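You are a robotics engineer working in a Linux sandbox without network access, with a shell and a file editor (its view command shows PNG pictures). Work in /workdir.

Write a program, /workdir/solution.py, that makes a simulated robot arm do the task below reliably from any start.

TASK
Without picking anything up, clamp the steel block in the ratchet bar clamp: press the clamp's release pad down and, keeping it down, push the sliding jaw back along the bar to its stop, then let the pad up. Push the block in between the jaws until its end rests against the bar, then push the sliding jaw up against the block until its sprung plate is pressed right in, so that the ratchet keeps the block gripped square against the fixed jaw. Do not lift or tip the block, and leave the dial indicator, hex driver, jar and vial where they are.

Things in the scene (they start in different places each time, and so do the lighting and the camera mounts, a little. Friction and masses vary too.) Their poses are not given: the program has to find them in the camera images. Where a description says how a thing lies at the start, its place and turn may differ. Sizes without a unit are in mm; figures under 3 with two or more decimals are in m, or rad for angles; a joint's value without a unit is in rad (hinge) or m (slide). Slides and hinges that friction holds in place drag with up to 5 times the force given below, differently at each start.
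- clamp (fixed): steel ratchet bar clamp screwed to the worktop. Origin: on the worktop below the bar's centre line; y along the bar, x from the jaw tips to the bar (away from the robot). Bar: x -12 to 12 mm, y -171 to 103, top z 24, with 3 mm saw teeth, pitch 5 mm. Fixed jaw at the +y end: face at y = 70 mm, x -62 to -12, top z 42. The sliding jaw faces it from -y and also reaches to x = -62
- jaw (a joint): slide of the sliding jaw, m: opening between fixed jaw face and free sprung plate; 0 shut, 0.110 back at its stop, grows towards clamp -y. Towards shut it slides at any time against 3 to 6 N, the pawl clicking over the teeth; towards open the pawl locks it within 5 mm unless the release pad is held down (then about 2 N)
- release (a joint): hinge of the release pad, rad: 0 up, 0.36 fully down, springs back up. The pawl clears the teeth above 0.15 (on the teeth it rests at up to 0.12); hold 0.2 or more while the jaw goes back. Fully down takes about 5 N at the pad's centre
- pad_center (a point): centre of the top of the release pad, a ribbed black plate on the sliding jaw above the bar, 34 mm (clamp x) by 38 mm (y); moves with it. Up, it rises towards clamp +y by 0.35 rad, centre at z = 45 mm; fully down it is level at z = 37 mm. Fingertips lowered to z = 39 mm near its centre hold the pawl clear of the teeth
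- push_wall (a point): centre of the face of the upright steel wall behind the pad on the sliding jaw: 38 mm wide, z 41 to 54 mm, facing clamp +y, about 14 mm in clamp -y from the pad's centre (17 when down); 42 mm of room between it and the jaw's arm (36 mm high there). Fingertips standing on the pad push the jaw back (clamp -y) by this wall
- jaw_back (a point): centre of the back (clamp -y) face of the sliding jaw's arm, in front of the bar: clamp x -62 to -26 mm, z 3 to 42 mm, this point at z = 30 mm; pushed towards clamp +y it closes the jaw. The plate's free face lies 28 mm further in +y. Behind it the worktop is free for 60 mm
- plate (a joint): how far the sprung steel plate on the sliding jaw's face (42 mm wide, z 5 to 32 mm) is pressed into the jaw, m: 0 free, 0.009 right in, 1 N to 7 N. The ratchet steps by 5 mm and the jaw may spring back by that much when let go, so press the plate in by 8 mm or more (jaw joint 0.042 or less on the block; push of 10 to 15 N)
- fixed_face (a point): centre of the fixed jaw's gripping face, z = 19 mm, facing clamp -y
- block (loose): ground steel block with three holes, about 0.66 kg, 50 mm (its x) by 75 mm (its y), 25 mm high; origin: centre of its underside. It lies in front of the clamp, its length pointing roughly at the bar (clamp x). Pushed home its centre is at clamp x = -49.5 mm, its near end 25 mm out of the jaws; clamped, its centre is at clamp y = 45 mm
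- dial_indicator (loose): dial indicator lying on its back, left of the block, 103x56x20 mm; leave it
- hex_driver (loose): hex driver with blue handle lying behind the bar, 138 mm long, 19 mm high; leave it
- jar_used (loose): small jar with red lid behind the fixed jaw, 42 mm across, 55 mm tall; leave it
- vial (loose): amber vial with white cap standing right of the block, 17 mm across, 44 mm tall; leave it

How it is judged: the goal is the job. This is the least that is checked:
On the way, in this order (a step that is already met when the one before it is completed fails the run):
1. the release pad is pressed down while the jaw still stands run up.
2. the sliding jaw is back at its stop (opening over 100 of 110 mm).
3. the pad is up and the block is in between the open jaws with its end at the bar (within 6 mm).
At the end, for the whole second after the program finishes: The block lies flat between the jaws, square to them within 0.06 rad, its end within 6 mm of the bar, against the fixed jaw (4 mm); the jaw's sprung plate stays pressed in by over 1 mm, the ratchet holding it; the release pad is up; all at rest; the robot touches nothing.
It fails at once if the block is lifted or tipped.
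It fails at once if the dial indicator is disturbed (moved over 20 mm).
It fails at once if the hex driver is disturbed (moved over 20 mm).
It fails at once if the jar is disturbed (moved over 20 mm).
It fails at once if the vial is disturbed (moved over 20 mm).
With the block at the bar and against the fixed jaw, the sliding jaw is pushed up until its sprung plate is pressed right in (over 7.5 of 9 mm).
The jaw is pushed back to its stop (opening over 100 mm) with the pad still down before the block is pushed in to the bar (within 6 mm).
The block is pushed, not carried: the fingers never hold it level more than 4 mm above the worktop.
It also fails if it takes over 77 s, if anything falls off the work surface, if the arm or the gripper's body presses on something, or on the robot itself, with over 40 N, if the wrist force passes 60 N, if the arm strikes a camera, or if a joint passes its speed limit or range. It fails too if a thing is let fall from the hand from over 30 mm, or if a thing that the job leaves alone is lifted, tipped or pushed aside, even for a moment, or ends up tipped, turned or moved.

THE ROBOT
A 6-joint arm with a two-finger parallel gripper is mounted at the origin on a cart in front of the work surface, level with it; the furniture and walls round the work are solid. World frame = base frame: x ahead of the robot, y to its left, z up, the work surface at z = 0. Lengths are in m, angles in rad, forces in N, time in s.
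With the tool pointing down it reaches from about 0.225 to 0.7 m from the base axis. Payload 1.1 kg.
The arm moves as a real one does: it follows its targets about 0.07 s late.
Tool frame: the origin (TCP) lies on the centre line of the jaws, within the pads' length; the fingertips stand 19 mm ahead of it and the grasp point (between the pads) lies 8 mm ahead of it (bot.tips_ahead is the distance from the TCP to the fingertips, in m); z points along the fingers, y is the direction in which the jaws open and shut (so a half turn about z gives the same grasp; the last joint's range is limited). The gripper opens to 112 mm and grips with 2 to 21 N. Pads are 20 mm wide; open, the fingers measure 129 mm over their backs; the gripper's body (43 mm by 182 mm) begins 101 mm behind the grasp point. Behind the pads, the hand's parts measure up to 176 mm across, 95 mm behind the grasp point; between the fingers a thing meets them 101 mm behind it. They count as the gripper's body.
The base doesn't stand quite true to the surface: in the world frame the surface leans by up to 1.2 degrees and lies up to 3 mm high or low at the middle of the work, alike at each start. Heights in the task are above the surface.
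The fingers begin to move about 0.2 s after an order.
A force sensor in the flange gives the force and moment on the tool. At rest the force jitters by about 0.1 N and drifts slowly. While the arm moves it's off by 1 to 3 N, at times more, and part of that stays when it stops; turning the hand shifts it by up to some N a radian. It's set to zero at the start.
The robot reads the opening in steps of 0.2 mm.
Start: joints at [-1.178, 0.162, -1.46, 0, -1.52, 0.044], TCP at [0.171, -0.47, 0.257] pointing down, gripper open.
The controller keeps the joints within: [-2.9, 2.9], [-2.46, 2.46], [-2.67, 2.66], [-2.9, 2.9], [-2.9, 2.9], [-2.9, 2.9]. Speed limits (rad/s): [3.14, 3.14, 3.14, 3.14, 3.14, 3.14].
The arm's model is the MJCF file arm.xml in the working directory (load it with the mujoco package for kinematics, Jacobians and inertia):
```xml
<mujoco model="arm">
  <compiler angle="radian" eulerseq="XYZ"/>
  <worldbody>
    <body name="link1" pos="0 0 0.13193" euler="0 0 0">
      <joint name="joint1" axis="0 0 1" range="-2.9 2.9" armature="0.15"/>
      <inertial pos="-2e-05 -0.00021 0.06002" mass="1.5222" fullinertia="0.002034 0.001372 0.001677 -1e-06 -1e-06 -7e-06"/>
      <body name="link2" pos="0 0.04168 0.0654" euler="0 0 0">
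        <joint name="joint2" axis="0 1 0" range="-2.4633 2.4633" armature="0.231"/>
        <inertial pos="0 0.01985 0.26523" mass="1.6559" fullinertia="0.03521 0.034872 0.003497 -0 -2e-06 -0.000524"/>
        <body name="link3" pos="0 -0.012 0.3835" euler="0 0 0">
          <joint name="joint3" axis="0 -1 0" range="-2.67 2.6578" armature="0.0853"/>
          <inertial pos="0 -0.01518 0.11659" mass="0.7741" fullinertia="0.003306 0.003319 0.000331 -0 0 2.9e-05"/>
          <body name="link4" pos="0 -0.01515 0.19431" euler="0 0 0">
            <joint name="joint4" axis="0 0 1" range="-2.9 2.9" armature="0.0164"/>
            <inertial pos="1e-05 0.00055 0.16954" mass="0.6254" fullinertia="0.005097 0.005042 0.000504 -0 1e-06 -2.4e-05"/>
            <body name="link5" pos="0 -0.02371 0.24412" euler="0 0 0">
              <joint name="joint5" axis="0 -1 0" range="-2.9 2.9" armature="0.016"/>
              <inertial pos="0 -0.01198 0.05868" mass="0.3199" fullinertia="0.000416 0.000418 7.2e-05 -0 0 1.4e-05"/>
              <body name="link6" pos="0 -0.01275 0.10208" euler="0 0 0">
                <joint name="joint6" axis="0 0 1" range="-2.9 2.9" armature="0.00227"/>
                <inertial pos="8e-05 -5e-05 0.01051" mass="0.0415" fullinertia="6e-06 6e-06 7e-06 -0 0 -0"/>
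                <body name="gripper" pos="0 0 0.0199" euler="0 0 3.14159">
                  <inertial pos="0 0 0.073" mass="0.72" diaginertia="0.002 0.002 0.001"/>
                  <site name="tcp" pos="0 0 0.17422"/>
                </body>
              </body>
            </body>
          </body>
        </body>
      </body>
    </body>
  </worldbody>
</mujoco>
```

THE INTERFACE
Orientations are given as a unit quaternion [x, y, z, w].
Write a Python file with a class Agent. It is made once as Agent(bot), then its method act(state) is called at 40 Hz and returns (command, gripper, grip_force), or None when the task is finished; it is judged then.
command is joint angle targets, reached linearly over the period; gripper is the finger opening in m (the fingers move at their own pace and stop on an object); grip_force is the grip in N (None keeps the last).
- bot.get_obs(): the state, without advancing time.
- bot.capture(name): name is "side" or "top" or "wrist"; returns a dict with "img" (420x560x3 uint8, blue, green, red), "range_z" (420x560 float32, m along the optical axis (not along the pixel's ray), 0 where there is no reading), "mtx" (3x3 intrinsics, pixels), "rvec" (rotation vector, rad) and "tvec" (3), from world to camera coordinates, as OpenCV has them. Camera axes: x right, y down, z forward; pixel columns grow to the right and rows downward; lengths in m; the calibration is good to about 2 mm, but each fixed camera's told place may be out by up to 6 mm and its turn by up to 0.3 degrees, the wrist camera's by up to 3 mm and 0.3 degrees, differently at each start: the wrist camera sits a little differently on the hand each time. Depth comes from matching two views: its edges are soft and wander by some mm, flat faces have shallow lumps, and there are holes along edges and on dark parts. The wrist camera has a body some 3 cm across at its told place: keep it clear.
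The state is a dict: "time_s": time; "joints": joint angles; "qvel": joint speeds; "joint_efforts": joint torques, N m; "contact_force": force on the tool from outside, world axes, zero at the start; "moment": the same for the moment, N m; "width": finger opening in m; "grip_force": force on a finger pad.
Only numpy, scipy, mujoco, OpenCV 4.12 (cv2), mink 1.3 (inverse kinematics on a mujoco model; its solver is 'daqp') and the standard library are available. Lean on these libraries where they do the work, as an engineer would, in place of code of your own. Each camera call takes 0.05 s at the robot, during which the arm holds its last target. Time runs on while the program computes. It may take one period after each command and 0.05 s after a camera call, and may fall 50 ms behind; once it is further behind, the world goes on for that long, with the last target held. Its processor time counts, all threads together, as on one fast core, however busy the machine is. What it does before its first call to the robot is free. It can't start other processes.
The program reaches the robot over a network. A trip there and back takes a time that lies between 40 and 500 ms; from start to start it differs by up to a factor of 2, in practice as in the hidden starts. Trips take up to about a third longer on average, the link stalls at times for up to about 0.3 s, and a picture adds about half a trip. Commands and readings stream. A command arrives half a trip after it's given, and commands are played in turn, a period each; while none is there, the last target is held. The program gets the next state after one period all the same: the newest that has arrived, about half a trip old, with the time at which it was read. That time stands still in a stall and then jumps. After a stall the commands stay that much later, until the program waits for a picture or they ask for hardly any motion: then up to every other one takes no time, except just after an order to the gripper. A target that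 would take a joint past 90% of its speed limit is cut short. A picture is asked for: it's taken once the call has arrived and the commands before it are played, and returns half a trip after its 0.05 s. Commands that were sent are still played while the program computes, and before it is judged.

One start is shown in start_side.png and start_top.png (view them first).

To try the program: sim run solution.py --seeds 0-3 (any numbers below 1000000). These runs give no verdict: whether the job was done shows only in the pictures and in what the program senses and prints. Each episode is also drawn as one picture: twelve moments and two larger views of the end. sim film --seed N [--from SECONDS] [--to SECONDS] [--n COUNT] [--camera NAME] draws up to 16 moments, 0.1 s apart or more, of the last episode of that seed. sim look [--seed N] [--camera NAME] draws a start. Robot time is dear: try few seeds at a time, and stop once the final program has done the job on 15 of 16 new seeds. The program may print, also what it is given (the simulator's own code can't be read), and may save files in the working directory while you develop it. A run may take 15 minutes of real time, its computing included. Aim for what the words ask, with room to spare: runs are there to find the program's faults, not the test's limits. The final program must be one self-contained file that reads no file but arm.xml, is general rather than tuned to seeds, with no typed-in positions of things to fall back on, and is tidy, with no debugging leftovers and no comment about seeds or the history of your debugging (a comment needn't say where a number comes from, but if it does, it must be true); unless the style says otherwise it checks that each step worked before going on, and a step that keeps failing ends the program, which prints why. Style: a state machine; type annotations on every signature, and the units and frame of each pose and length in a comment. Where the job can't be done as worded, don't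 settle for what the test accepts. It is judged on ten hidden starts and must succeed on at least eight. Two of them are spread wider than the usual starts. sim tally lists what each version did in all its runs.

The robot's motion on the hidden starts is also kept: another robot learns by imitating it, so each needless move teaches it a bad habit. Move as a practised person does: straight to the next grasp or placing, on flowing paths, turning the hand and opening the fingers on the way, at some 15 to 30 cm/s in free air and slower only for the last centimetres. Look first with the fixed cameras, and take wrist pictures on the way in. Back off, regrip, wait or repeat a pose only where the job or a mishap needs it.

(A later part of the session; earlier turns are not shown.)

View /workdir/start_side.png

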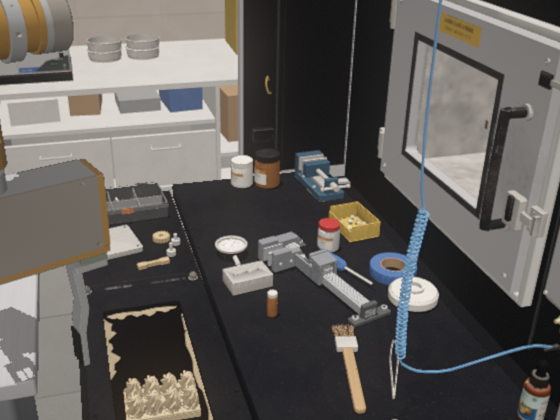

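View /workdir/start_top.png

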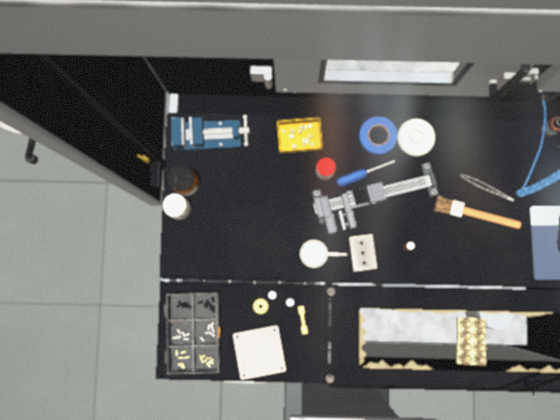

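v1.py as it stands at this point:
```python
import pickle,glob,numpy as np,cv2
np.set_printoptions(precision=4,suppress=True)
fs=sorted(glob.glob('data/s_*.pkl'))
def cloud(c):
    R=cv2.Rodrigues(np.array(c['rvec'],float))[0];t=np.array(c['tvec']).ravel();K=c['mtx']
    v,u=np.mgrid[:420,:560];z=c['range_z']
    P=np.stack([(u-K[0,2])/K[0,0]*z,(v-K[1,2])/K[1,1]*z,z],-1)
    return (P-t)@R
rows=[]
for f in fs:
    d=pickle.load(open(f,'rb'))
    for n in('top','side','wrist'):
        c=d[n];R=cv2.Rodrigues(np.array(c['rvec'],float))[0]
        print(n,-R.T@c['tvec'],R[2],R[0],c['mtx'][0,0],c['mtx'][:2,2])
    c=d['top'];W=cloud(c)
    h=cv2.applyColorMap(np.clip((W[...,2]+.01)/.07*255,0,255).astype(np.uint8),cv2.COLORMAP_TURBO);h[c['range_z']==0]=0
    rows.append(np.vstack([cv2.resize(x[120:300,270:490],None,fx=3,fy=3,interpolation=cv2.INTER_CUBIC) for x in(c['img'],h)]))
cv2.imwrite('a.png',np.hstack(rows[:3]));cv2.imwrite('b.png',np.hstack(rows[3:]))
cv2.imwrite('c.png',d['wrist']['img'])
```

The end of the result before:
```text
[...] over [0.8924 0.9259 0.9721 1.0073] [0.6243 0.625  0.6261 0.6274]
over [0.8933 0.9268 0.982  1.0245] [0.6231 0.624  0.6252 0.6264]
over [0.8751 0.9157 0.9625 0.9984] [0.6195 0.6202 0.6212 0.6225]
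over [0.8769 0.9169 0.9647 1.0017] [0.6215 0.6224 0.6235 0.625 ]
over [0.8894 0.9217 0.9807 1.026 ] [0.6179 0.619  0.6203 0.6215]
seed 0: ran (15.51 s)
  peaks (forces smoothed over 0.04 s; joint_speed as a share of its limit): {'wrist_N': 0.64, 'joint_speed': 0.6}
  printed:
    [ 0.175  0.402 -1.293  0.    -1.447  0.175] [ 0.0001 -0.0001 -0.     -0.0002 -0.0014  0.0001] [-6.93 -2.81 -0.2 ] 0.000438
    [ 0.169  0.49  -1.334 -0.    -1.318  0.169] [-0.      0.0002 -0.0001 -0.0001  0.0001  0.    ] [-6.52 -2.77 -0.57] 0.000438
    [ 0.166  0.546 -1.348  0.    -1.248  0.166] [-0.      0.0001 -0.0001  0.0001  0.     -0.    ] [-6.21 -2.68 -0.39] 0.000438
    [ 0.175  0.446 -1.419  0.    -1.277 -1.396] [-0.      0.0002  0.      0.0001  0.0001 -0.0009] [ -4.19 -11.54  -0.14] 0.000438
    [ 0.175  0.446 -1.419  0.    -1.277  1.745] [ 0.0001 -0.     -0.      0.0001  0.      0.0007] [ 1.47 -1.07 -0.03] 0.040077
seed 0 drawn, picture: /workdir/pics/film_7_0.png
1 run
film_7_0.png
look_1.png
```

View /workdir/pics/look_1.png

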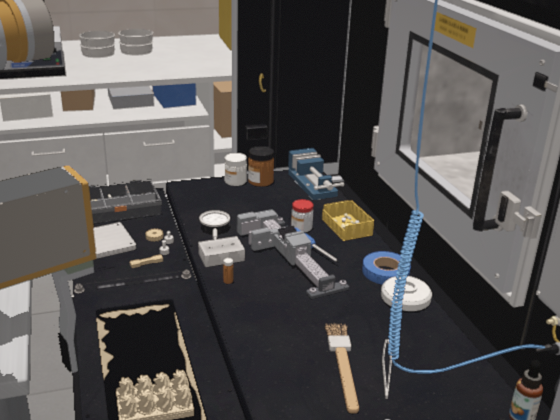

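```bash
cd /workdir; cat > v4.py <<'E'
from v1 import *
d=pickle.load(open(sorted(glob.glob('data/w_*'))[-1],'rb'))
r=[]
for c in d['w']:
    W=cloud(c);h=cv2.applyColorMap(np.clip((W[...,2]+.01)/.07*255,0,255).astype(np.uint8),cv2.COLORMAP_TURBO);h[c['range_z']==0]=0
    r.append(np.hstack([c['img'],h,c['side']['img']]))
cv2.imwrite('a.png',np.vstack(r[:3]));cv2.imwrite('b.png',np.vstack(r[3:]))
E
python v4.py >/dev/null
```

View /workdir/a.png

View /workdir/b.png

View /workdir/pics/film_7_0.png

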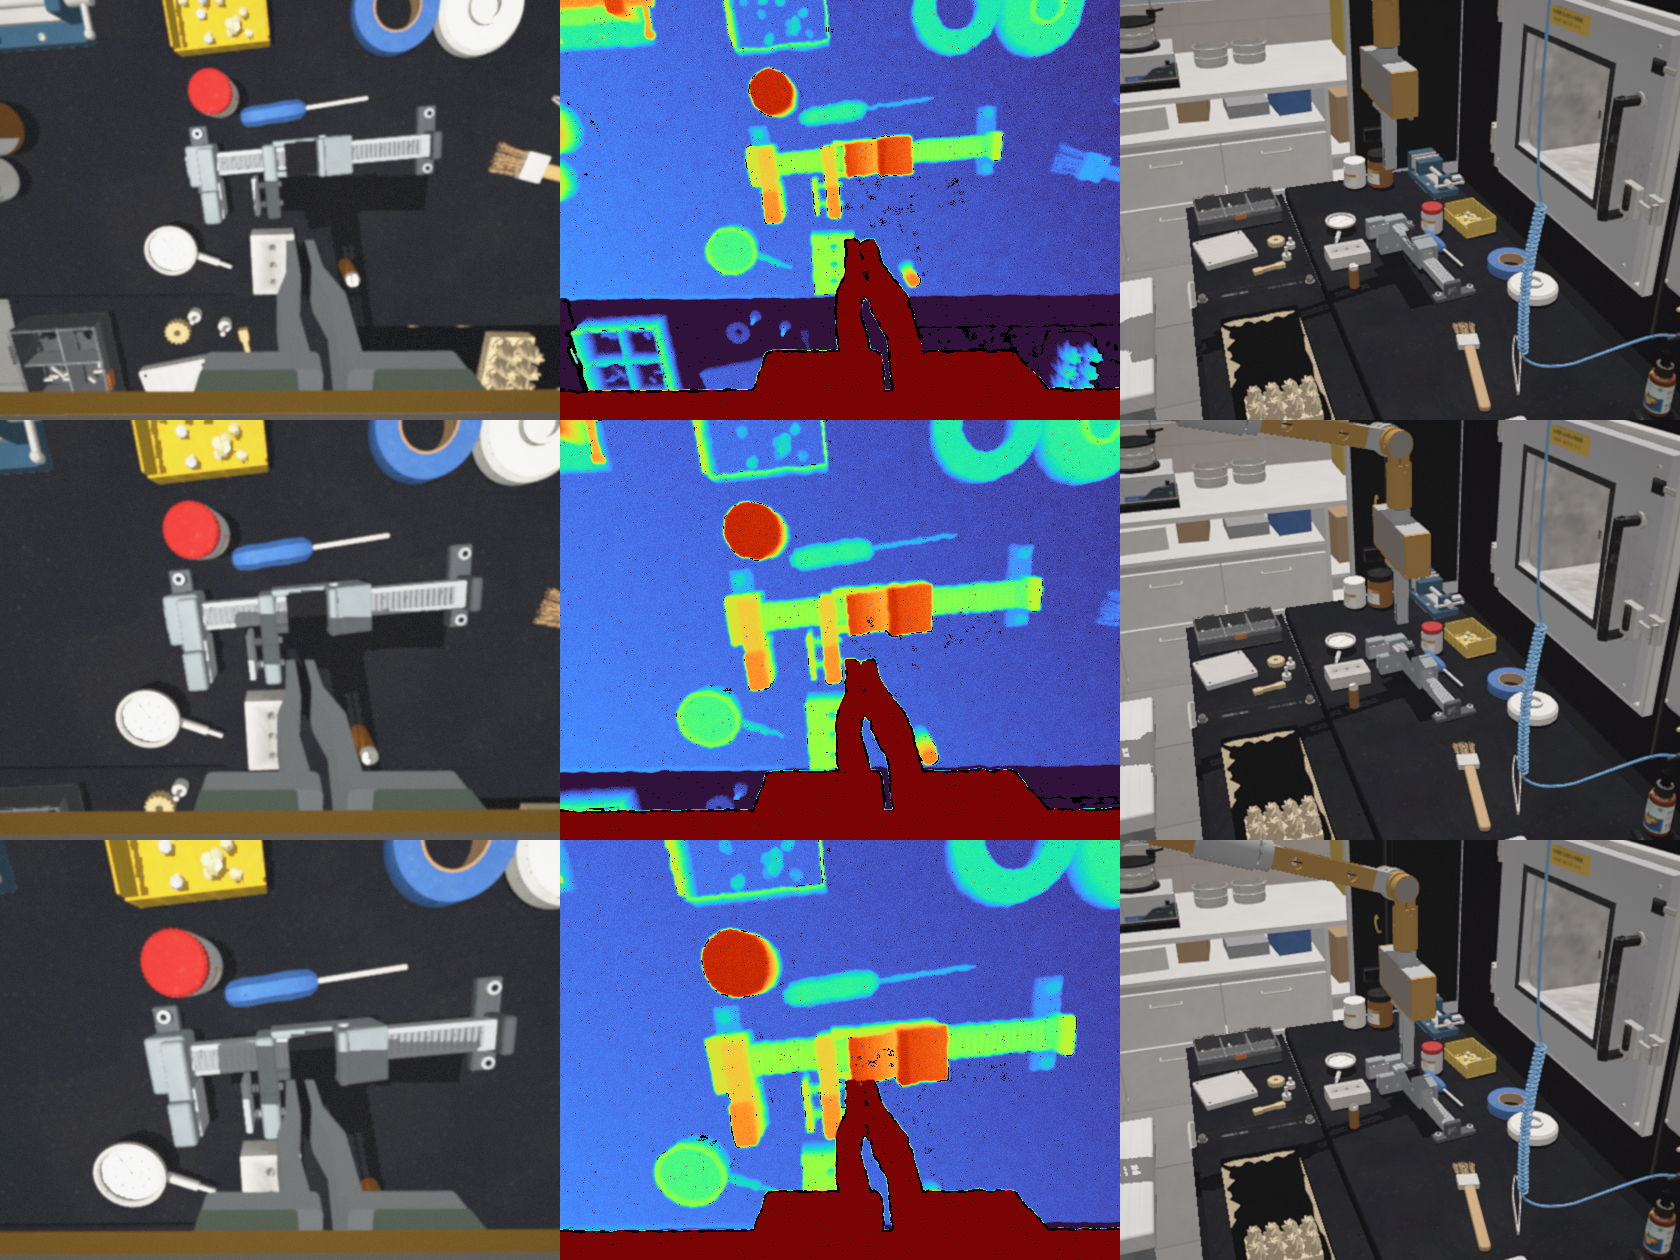

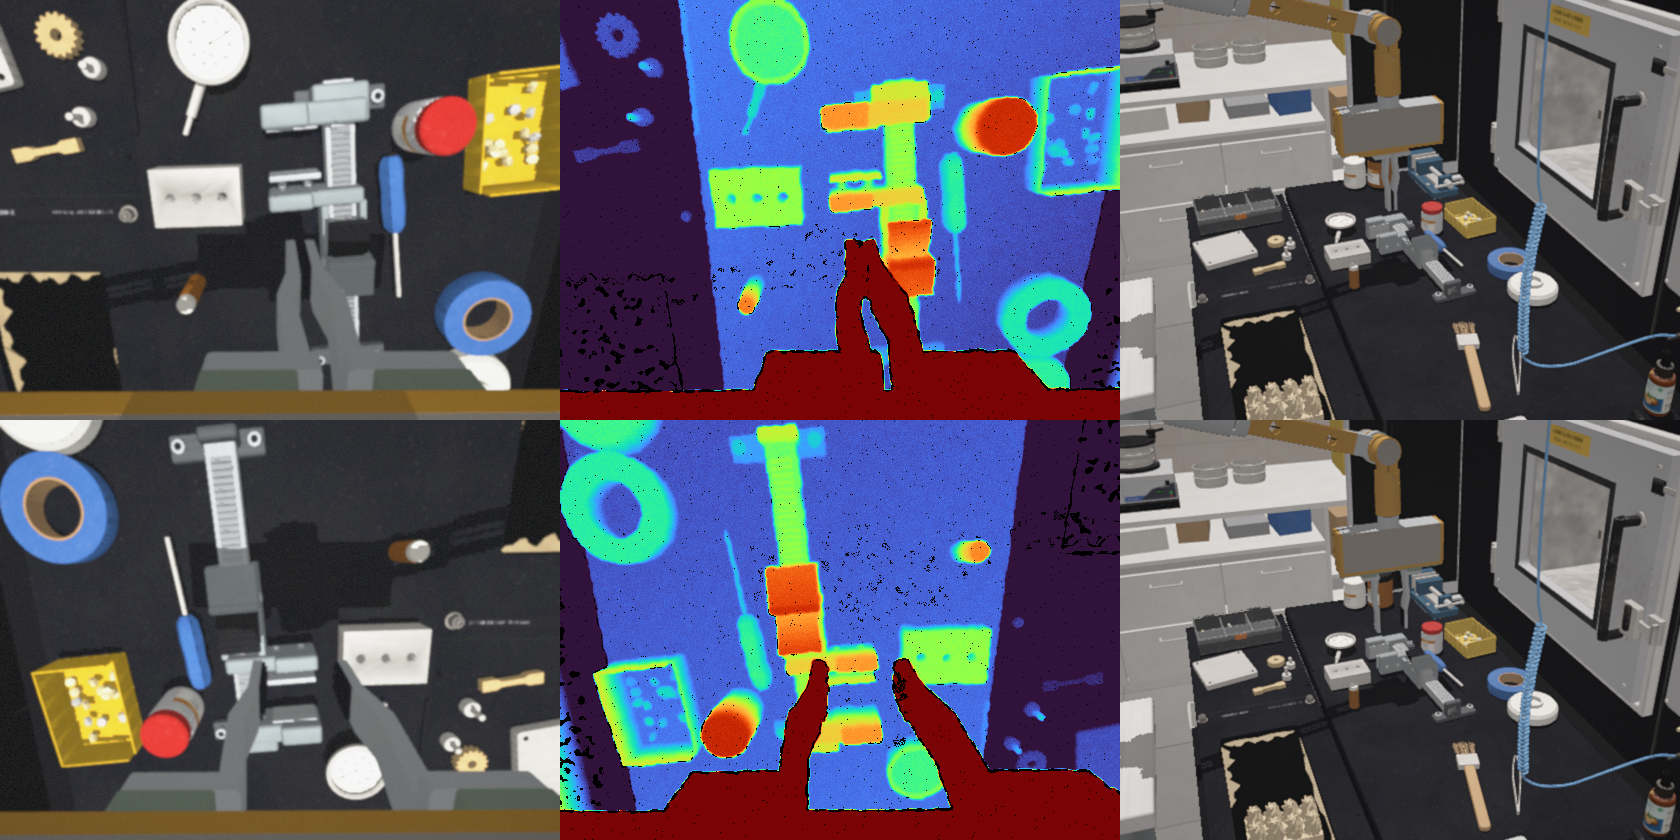

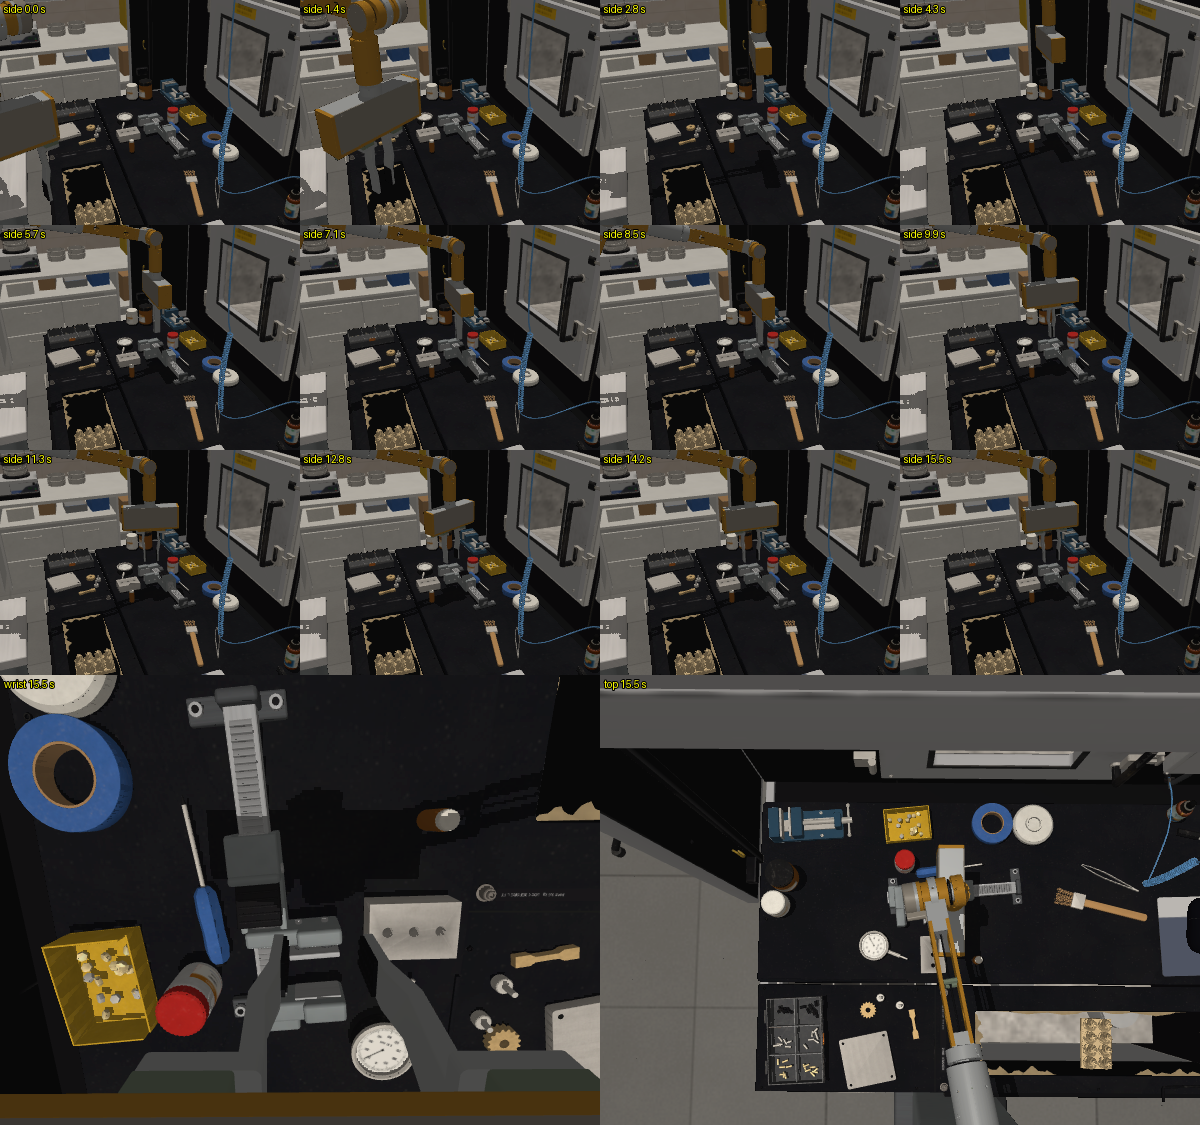

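```bash
cd /workdir; cat > u.py <<'E'
import pickle,glob,numpy as np,cv2,mujoco
np.set_printoptions(precision=4,suppress=True,linewidth=200)
M=mujoco.MjModel.from_xml_path('arm.xml');D=mujoco.MjData(M)
def fk(q):
    D.qpos[:]=q;mujoco.mj_kinematics(M,D);return D.site_xpos[0].copy(),D.site_xmat[0].reshape(3,3).copy()
def cloud(c):
    R=cv2.Rodrigues(np.array(c['rvec'],float))[0];t=np.array(c['tvec']).ravel();K=c['mtx']
    v,u=np.mgrid[:420,:560];z=c['range_z']
    P=np.stack([(u-K[0,2])/K[0,0]*z,(v-K[1,2])/K[1,1]*z,z],-1)
    return (P-t)@R
def plane(P):
    m=np.ones(len(P),bool);A=np.c_[P[:,:2],np.ones(len(P))];k=np.array([0,0,np.median(P[:,2])])
    for t in(.01,.006,.004,.003,.002,.002):
        m=abs(A@k-P[:,2])<t;k=np.linalg.lstsq(A[m],P[m,2],rcond=None)[0]
    return k,np.std((A@k-P[:,2])[m])
def load(p): return pickle.load(open(p,'rb'))
E
cat > v5.py <<'E'
from u import *
d=load(sorted(glob.glob('data/w_*'))[-1])
ims=[]
for c in d['w']:
    p,Rt=fk(c['st']['joints']);R=cv2.Rodrigues(np.array(c['rvec'],float))[0]
    print(Rt.T@(-R.T@c['tvec']-p),cv2.Rodrigues(Rt.T@R.T)[0].ravel())
    W=cloud(c);m=(c['range_z']>0)&(W[...,0]>.46)&(W[...,0]<.72)&(abs(W[...,1]-.08)<.2)
    k,s=plane(W[m]);print('plane',k,k@[.6,.08,1],s)
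    H=W[...,2]-W[...,:2]@k[:2]-k[2]
    m=(c['range_z']>0)&(H<.07)
    P=W[m];h=H[m];o=np.argsort(h);im=np.zeros((600,800,3),np.uint8);ic=im.copy()
    u=((.24-P[o,1])*2400).astype(int);v=((.69-P[o,0])*2400).astype(int);col=cv2.applyColorMap(np.clip(h[o]/.06*255,0,255).astype(np.uint8)[:,None],cv2.COLORMAP_TURBO)[:,0];cc=c['img'][m][o]
    ok=(u>=0)&(v>=0)&(u<797)&(v<597)
    for a,b,e,f in zip(u[ok],v[ok],col[ok],cc[ok]): im[b:b+3,a:a+3]=e;ic[b:b+3,a:a+3]=f
    ims.append(np.hstack([im,ic]))
cv2.imwrite('a.png',np.vstack([ims[1],ims[3],ims[4]]))
cv2.imwrite('b.png',cv2.resize(d['w'][2]['img'][120:400,130:530],None,fx=4,fy=4,interpolation=cv2.INTER_CUBIC))
# fingers in tool frame
im=np.zeros((900,1800,3),np.uint8)
for c,q,col in [(d['w'][0],d['w'][0]['st']['joints'],(0,255,0)),(d['w'][4],d['w'][4]['st']['joints'],(0,0,255))]+[(e['wrist'],e['st']['joints'],cl) for e,cl in zip(map(load,sorted(glob.glob('data/s_*'))[:1]),[(255,200,0)])]:
    p,Rt=fk(q);T=(cloud(c)[(c['range_z']>0)&(c['range_z']<.22)]-p)@Rt
    for a,off in((1,600),(0,1500)):
        u=(T[:,a]*6000+off).astype(int);v=(T[:,2]*6000+700).astype(int);ok=(u>=0)&(v>=0)&(u<1800)&(v<900);im[v[ok],u[ok]]=col
im[700+114,::5]=255;im[700::-60,::10]=200;im[::10,0::60]=200
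cv2.imwrite('c.png',im)
E
python v5.py
```

View /workdir/a.png

View /workdir/b.png

View /workdir/c.png

```text
[ 0.0729 -0.0132 -0.1538] [-0.1988 -0.198   1.5623]
plane [-0.0079  0.011   0.0018] -0.0020547225838314967 0.0007577026158131977
[ 0.073  -0.0131 -0.1538] [-0.1982 -0.1976  1.5625]
plane [-0.0081  0.0109  0.0019] -0.002067341449800469 0.0007048443126912679
[ 0.073  -0.0131 -0.1538] [-0.1982 -0.1976  1.5625]
plane [-0.008   0.011   0.0019] -0.00207250604930438 0.0006742332462691202
[ 0.0729 -0.0131 -0.1537] [-0.1981 -0.1978  1.5622]
plane [-0.0113  0.0067  0.0041] -0.002119705502756146 0.0007122689085018375
[ 0.073  -0.0131 -0.1538] [-0.1982 -0.1977  1.5628]
plane [-0.0037  0.0075 -0.0004] -0.0019922998379825383 0.000713329617797926
```

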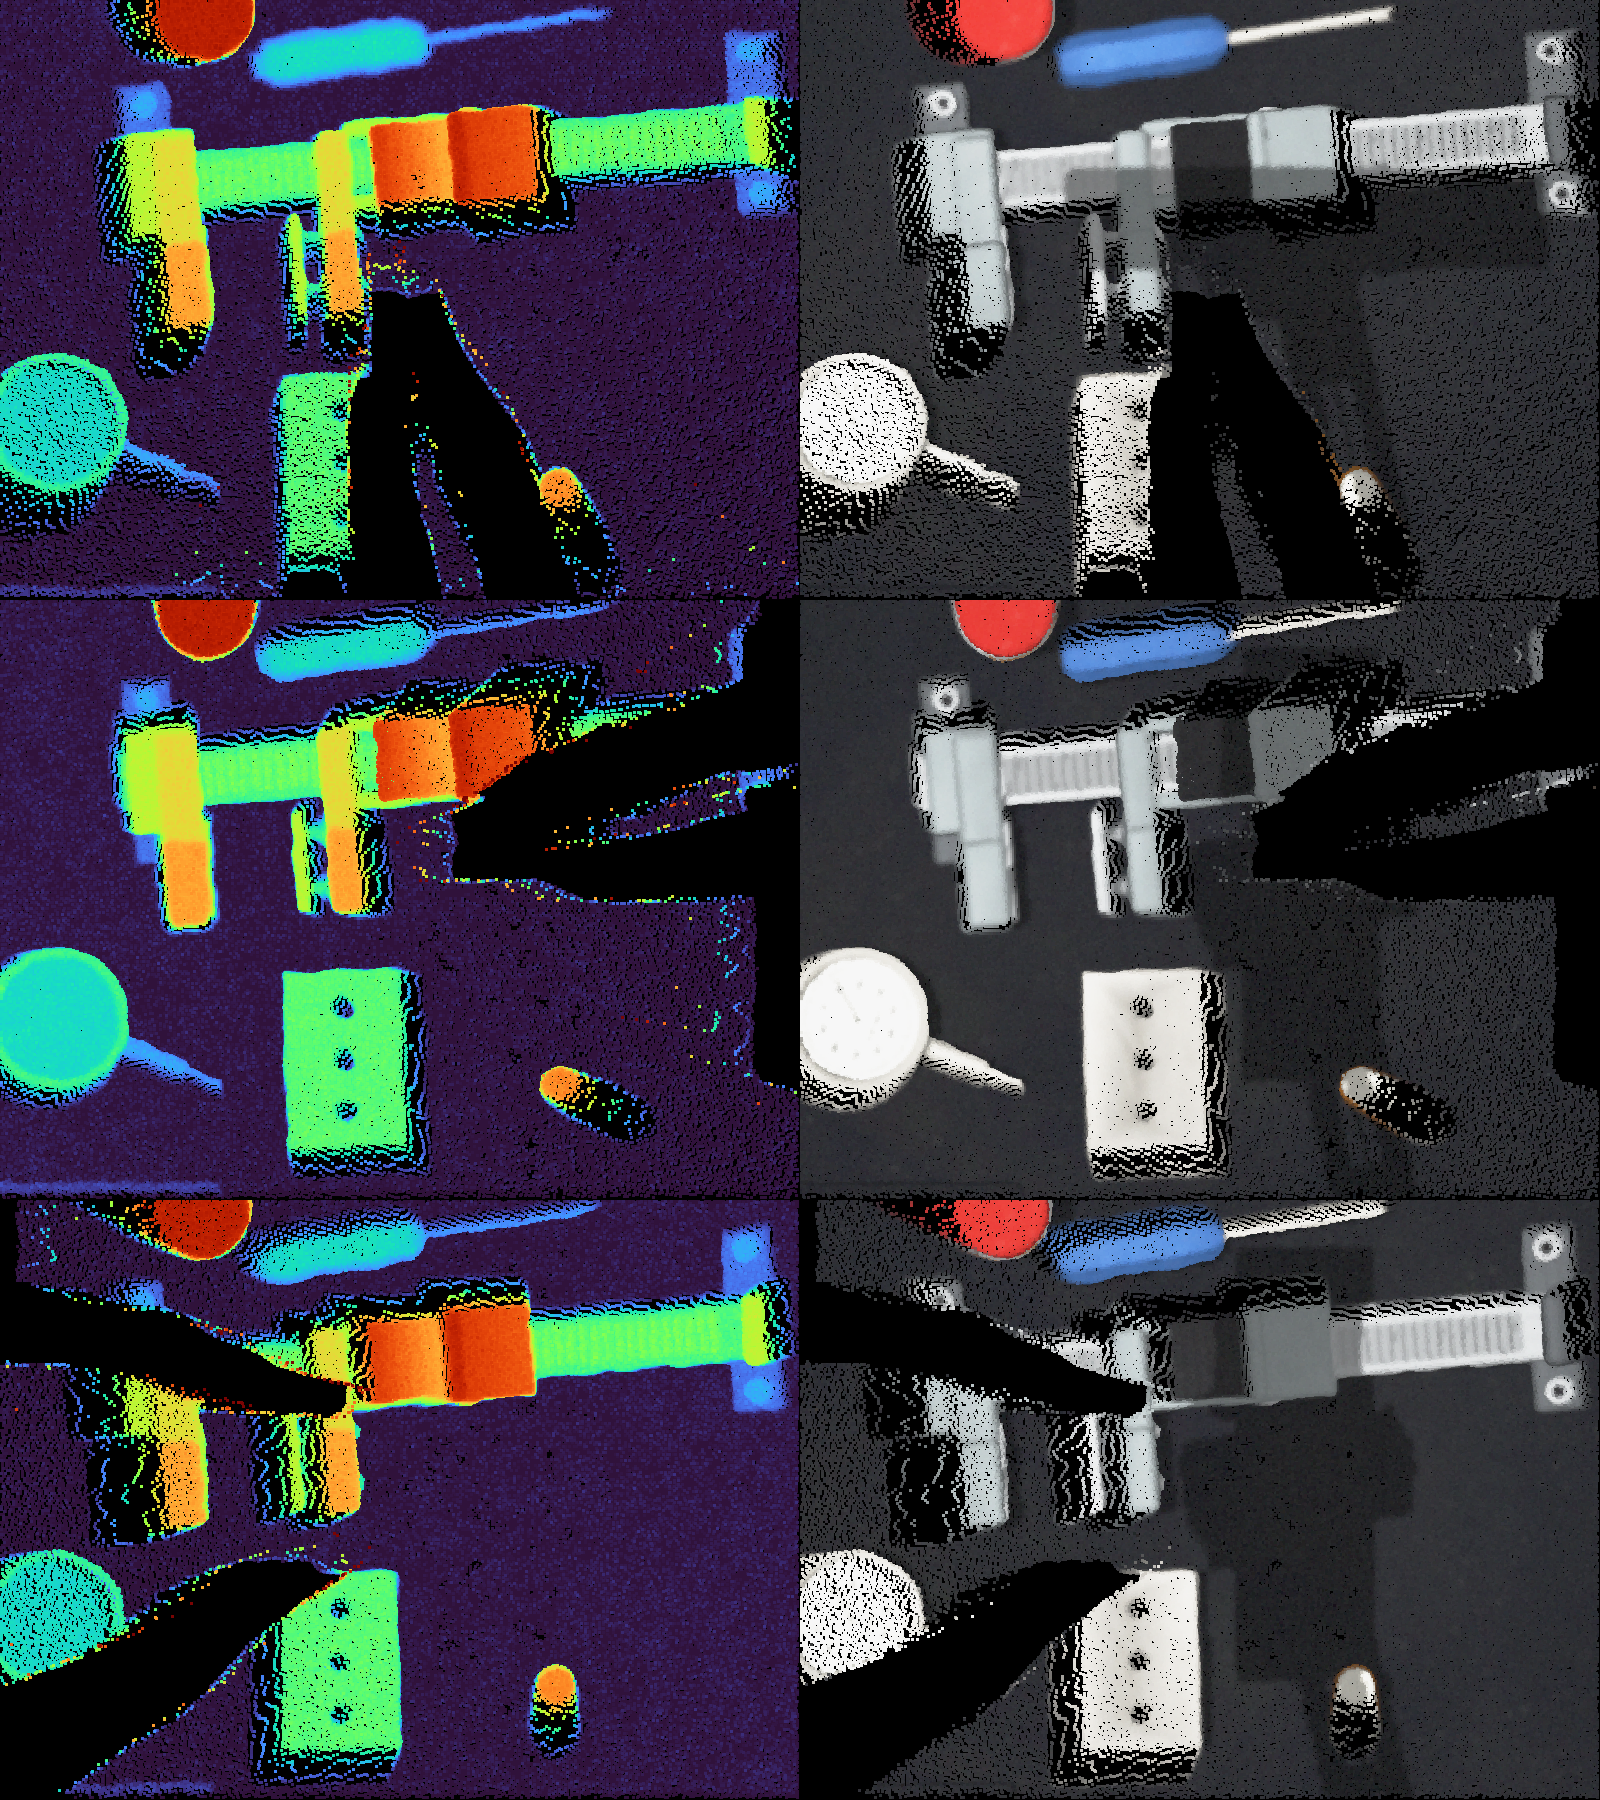

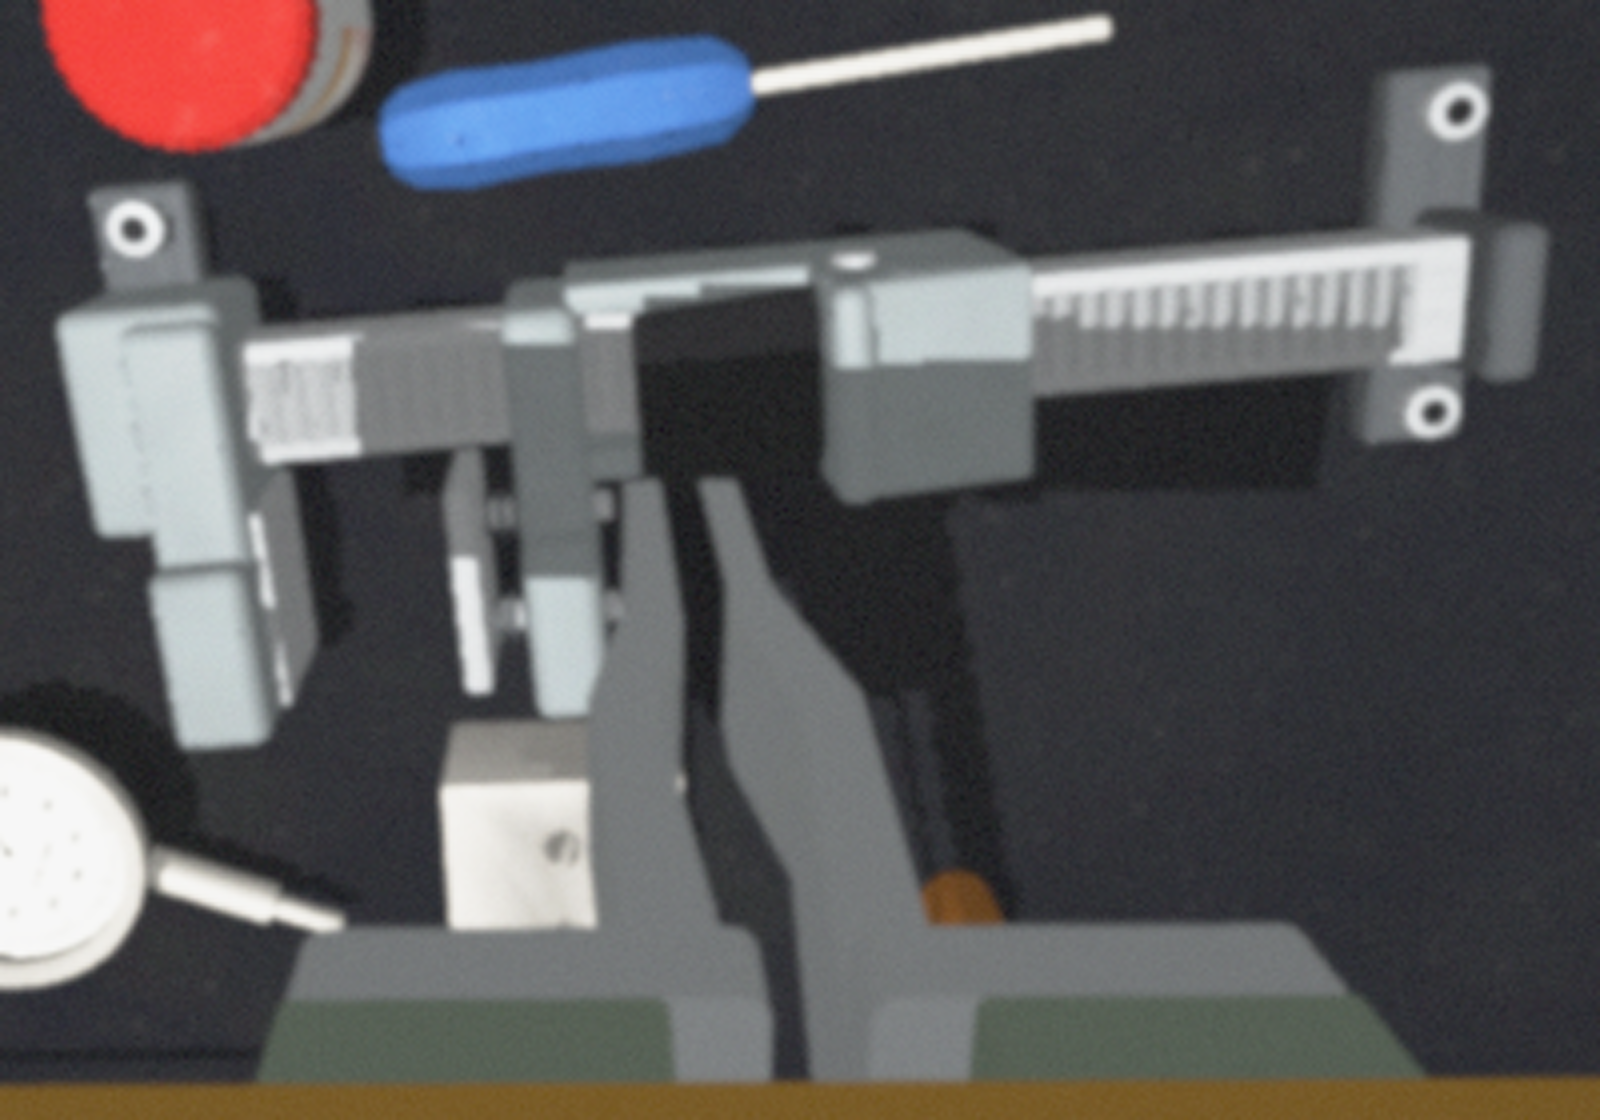

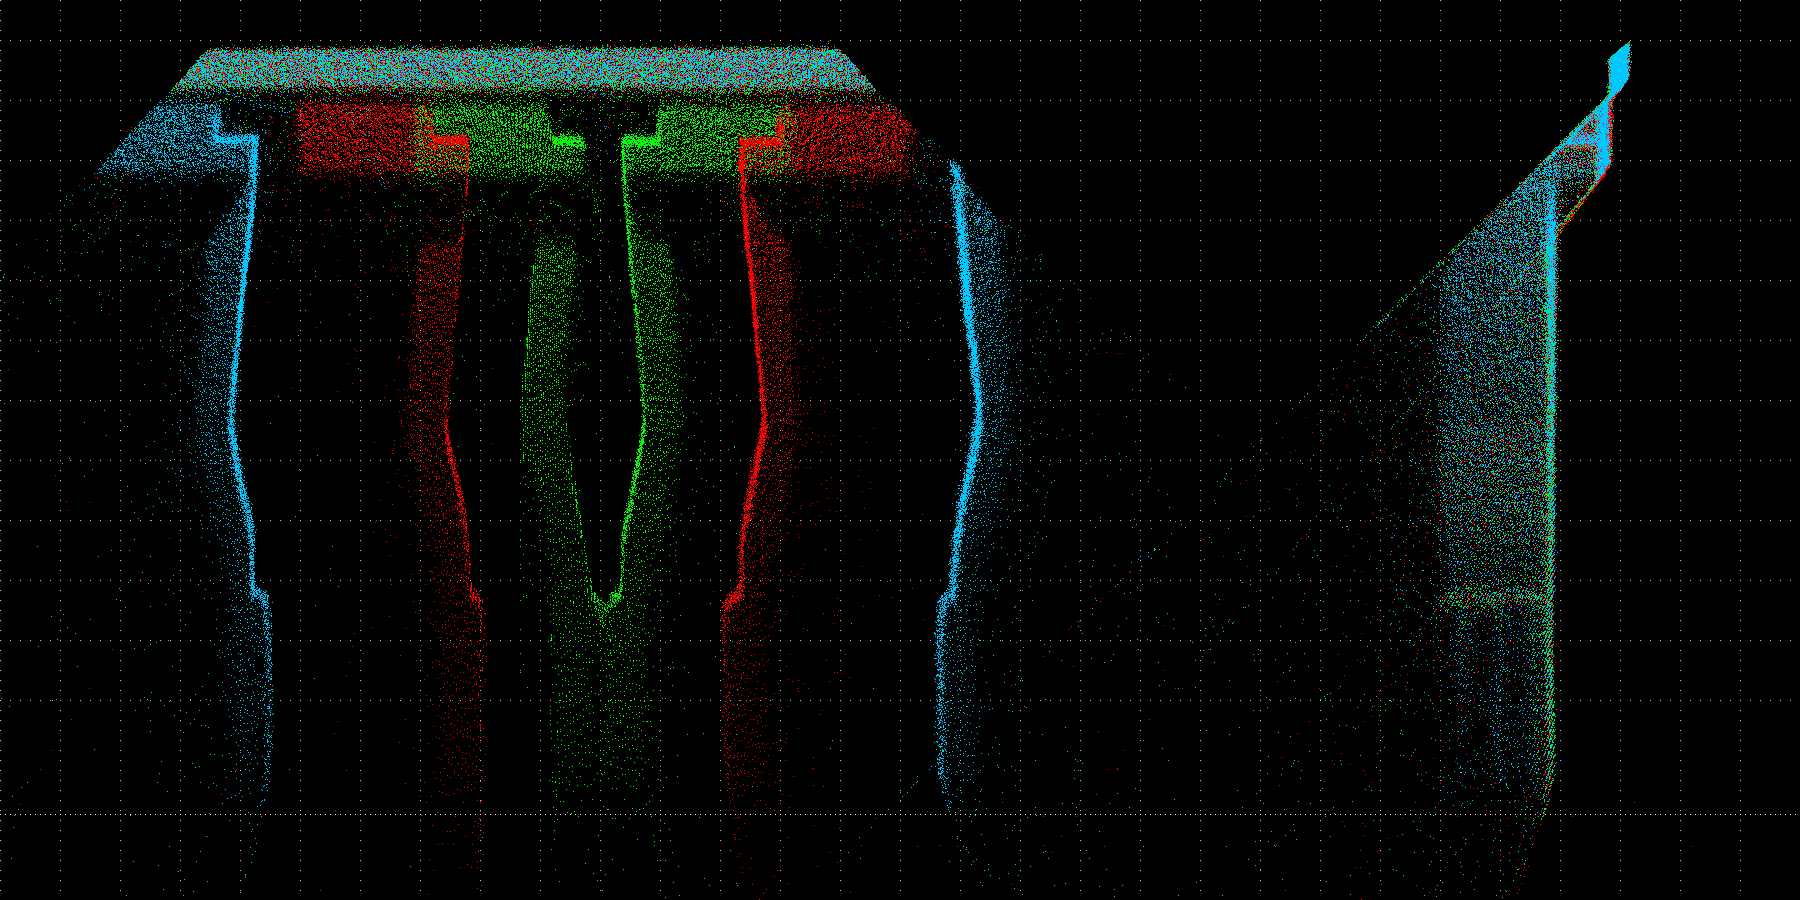

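```bash
cd /workdir; cat > v6.py <<'E'
from u import *
def cal(c,q,w):
    p,Rt=fk(q);T=(cloud(c)[(c['range_z']>0)&(c['range_z']<.22)]-p)@Rt
    x,y,z=T.T;out=[]
    # finger front
    for s in(-1,1):
        m=(z>-.07)&(z<-.02)&(s*y>w/2)&(x>0)&(x<.02); h,e=np.histogram(x[m],np.arange(0,.02,.0005));x0=e[h.argmax()]+.00025
        x0=np.median(x[m&(abs(x-x0)<.001)]);out.append(x0)
    x0=np.mean(out)
    for zr in((-.07,-.025),(-.01,.012)):
      ys=[np.median(y[(z>zr[0])&(z<zr[1])&(s*y>0)&(x<x0-.003)&(x>x0-.016)]) for s in(-1,1)];out+=[np.mean(ys),ys[1]-ys[0]-w]
    y0=out[2]
    m=(z<-.085)&(x<x0+.005)&(x>x0+.001)&(abs(abs(y-y0)-w/2-.006)<.002)
    out+= [np.median(z[m]),m.sum()/1000]
    m=(z<-.085)&(z>-.1)&(abs(y-y0)>w/2+.011)&(x>x0+.005);out.append(np.median(x[m]))
    m=(abs(y)<.04)&(x>x0+.0095);out+=list(np.percentile(z[m],[90,98]))
    return np.array(out)*1000
for f in sorted(glob.glob('data/s_*')):
    e=load(f);print(cal(e['wrist'],e['st']['joints'],e['st']['width']).round(2))
d=load(sorted(glob.glob('data/w_*'))[-1]);c=d['w'][4];print(cal(c,c['st']['joints'],.04).round(2))
im=np.zeros((900,1800,3),np.uint8)
for i,f in enumerate(sorted(glob.glob('data/s_*'))):
    e=load(f);c=e['wrist'];p,Rt=fk(e['st']['joints']);T=(cloud(c)[(c['range_z']>0)&(c['range_z']<.22)]-p)@Rt
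    u=(T[:,0]*6000+150+300*i).astype(int);v=(T[:,2]*6000+700).astype(int);ok=(u>=0)&(v>=0)&(u<1800)&(v<900);im[v[ok],u[ok]]=(0,255,0)
im[700::-60,::10]=200;im[::10,30::60]=200
cv2.imwrite('c.png',im)
cv2.imwrite('b.png',np.vstack([np.hstack([load(f)['wrist']['img'] for f in sorted(glob.glob('data/s_*'))[k:k+3]]) for k in(0,3)]))
E
python v6.py
```

View /workdir/c.png

View /workdir/b.png

```text
[   8.51    8.59    0.76   10.44    0.77    0.29  -93.18  134.     17.23 -102.68 -101.53]
[   8.02    7.59    0.06   10.36    0.56    0.61  -91.77  106.     16.89 -101.6  -100.34]
[  10.38   10.27   -0.2    10.13   -0.12    0.03  -93.6   117.     19.33 -103.41 -102.14]
[   9.17    9.2    -2.29    9.82   -2.35    0.21  -93.1   118.     18.04 -102.69 -101.5 ]
[  12.28   11.81    0.38   10.58    0.52    0.66  -90.88   61.     21.2  -101.48  -99.97]
[  10.69   11.04   -0.26   10.08   -0.28    0.31  -90.07   58.     19.66 -100.51  -99.04]
[   8.54    8.43    0.77   10.56    0.64    0.77  -93.17  203.     17.36 -101.95  -94.42]
```

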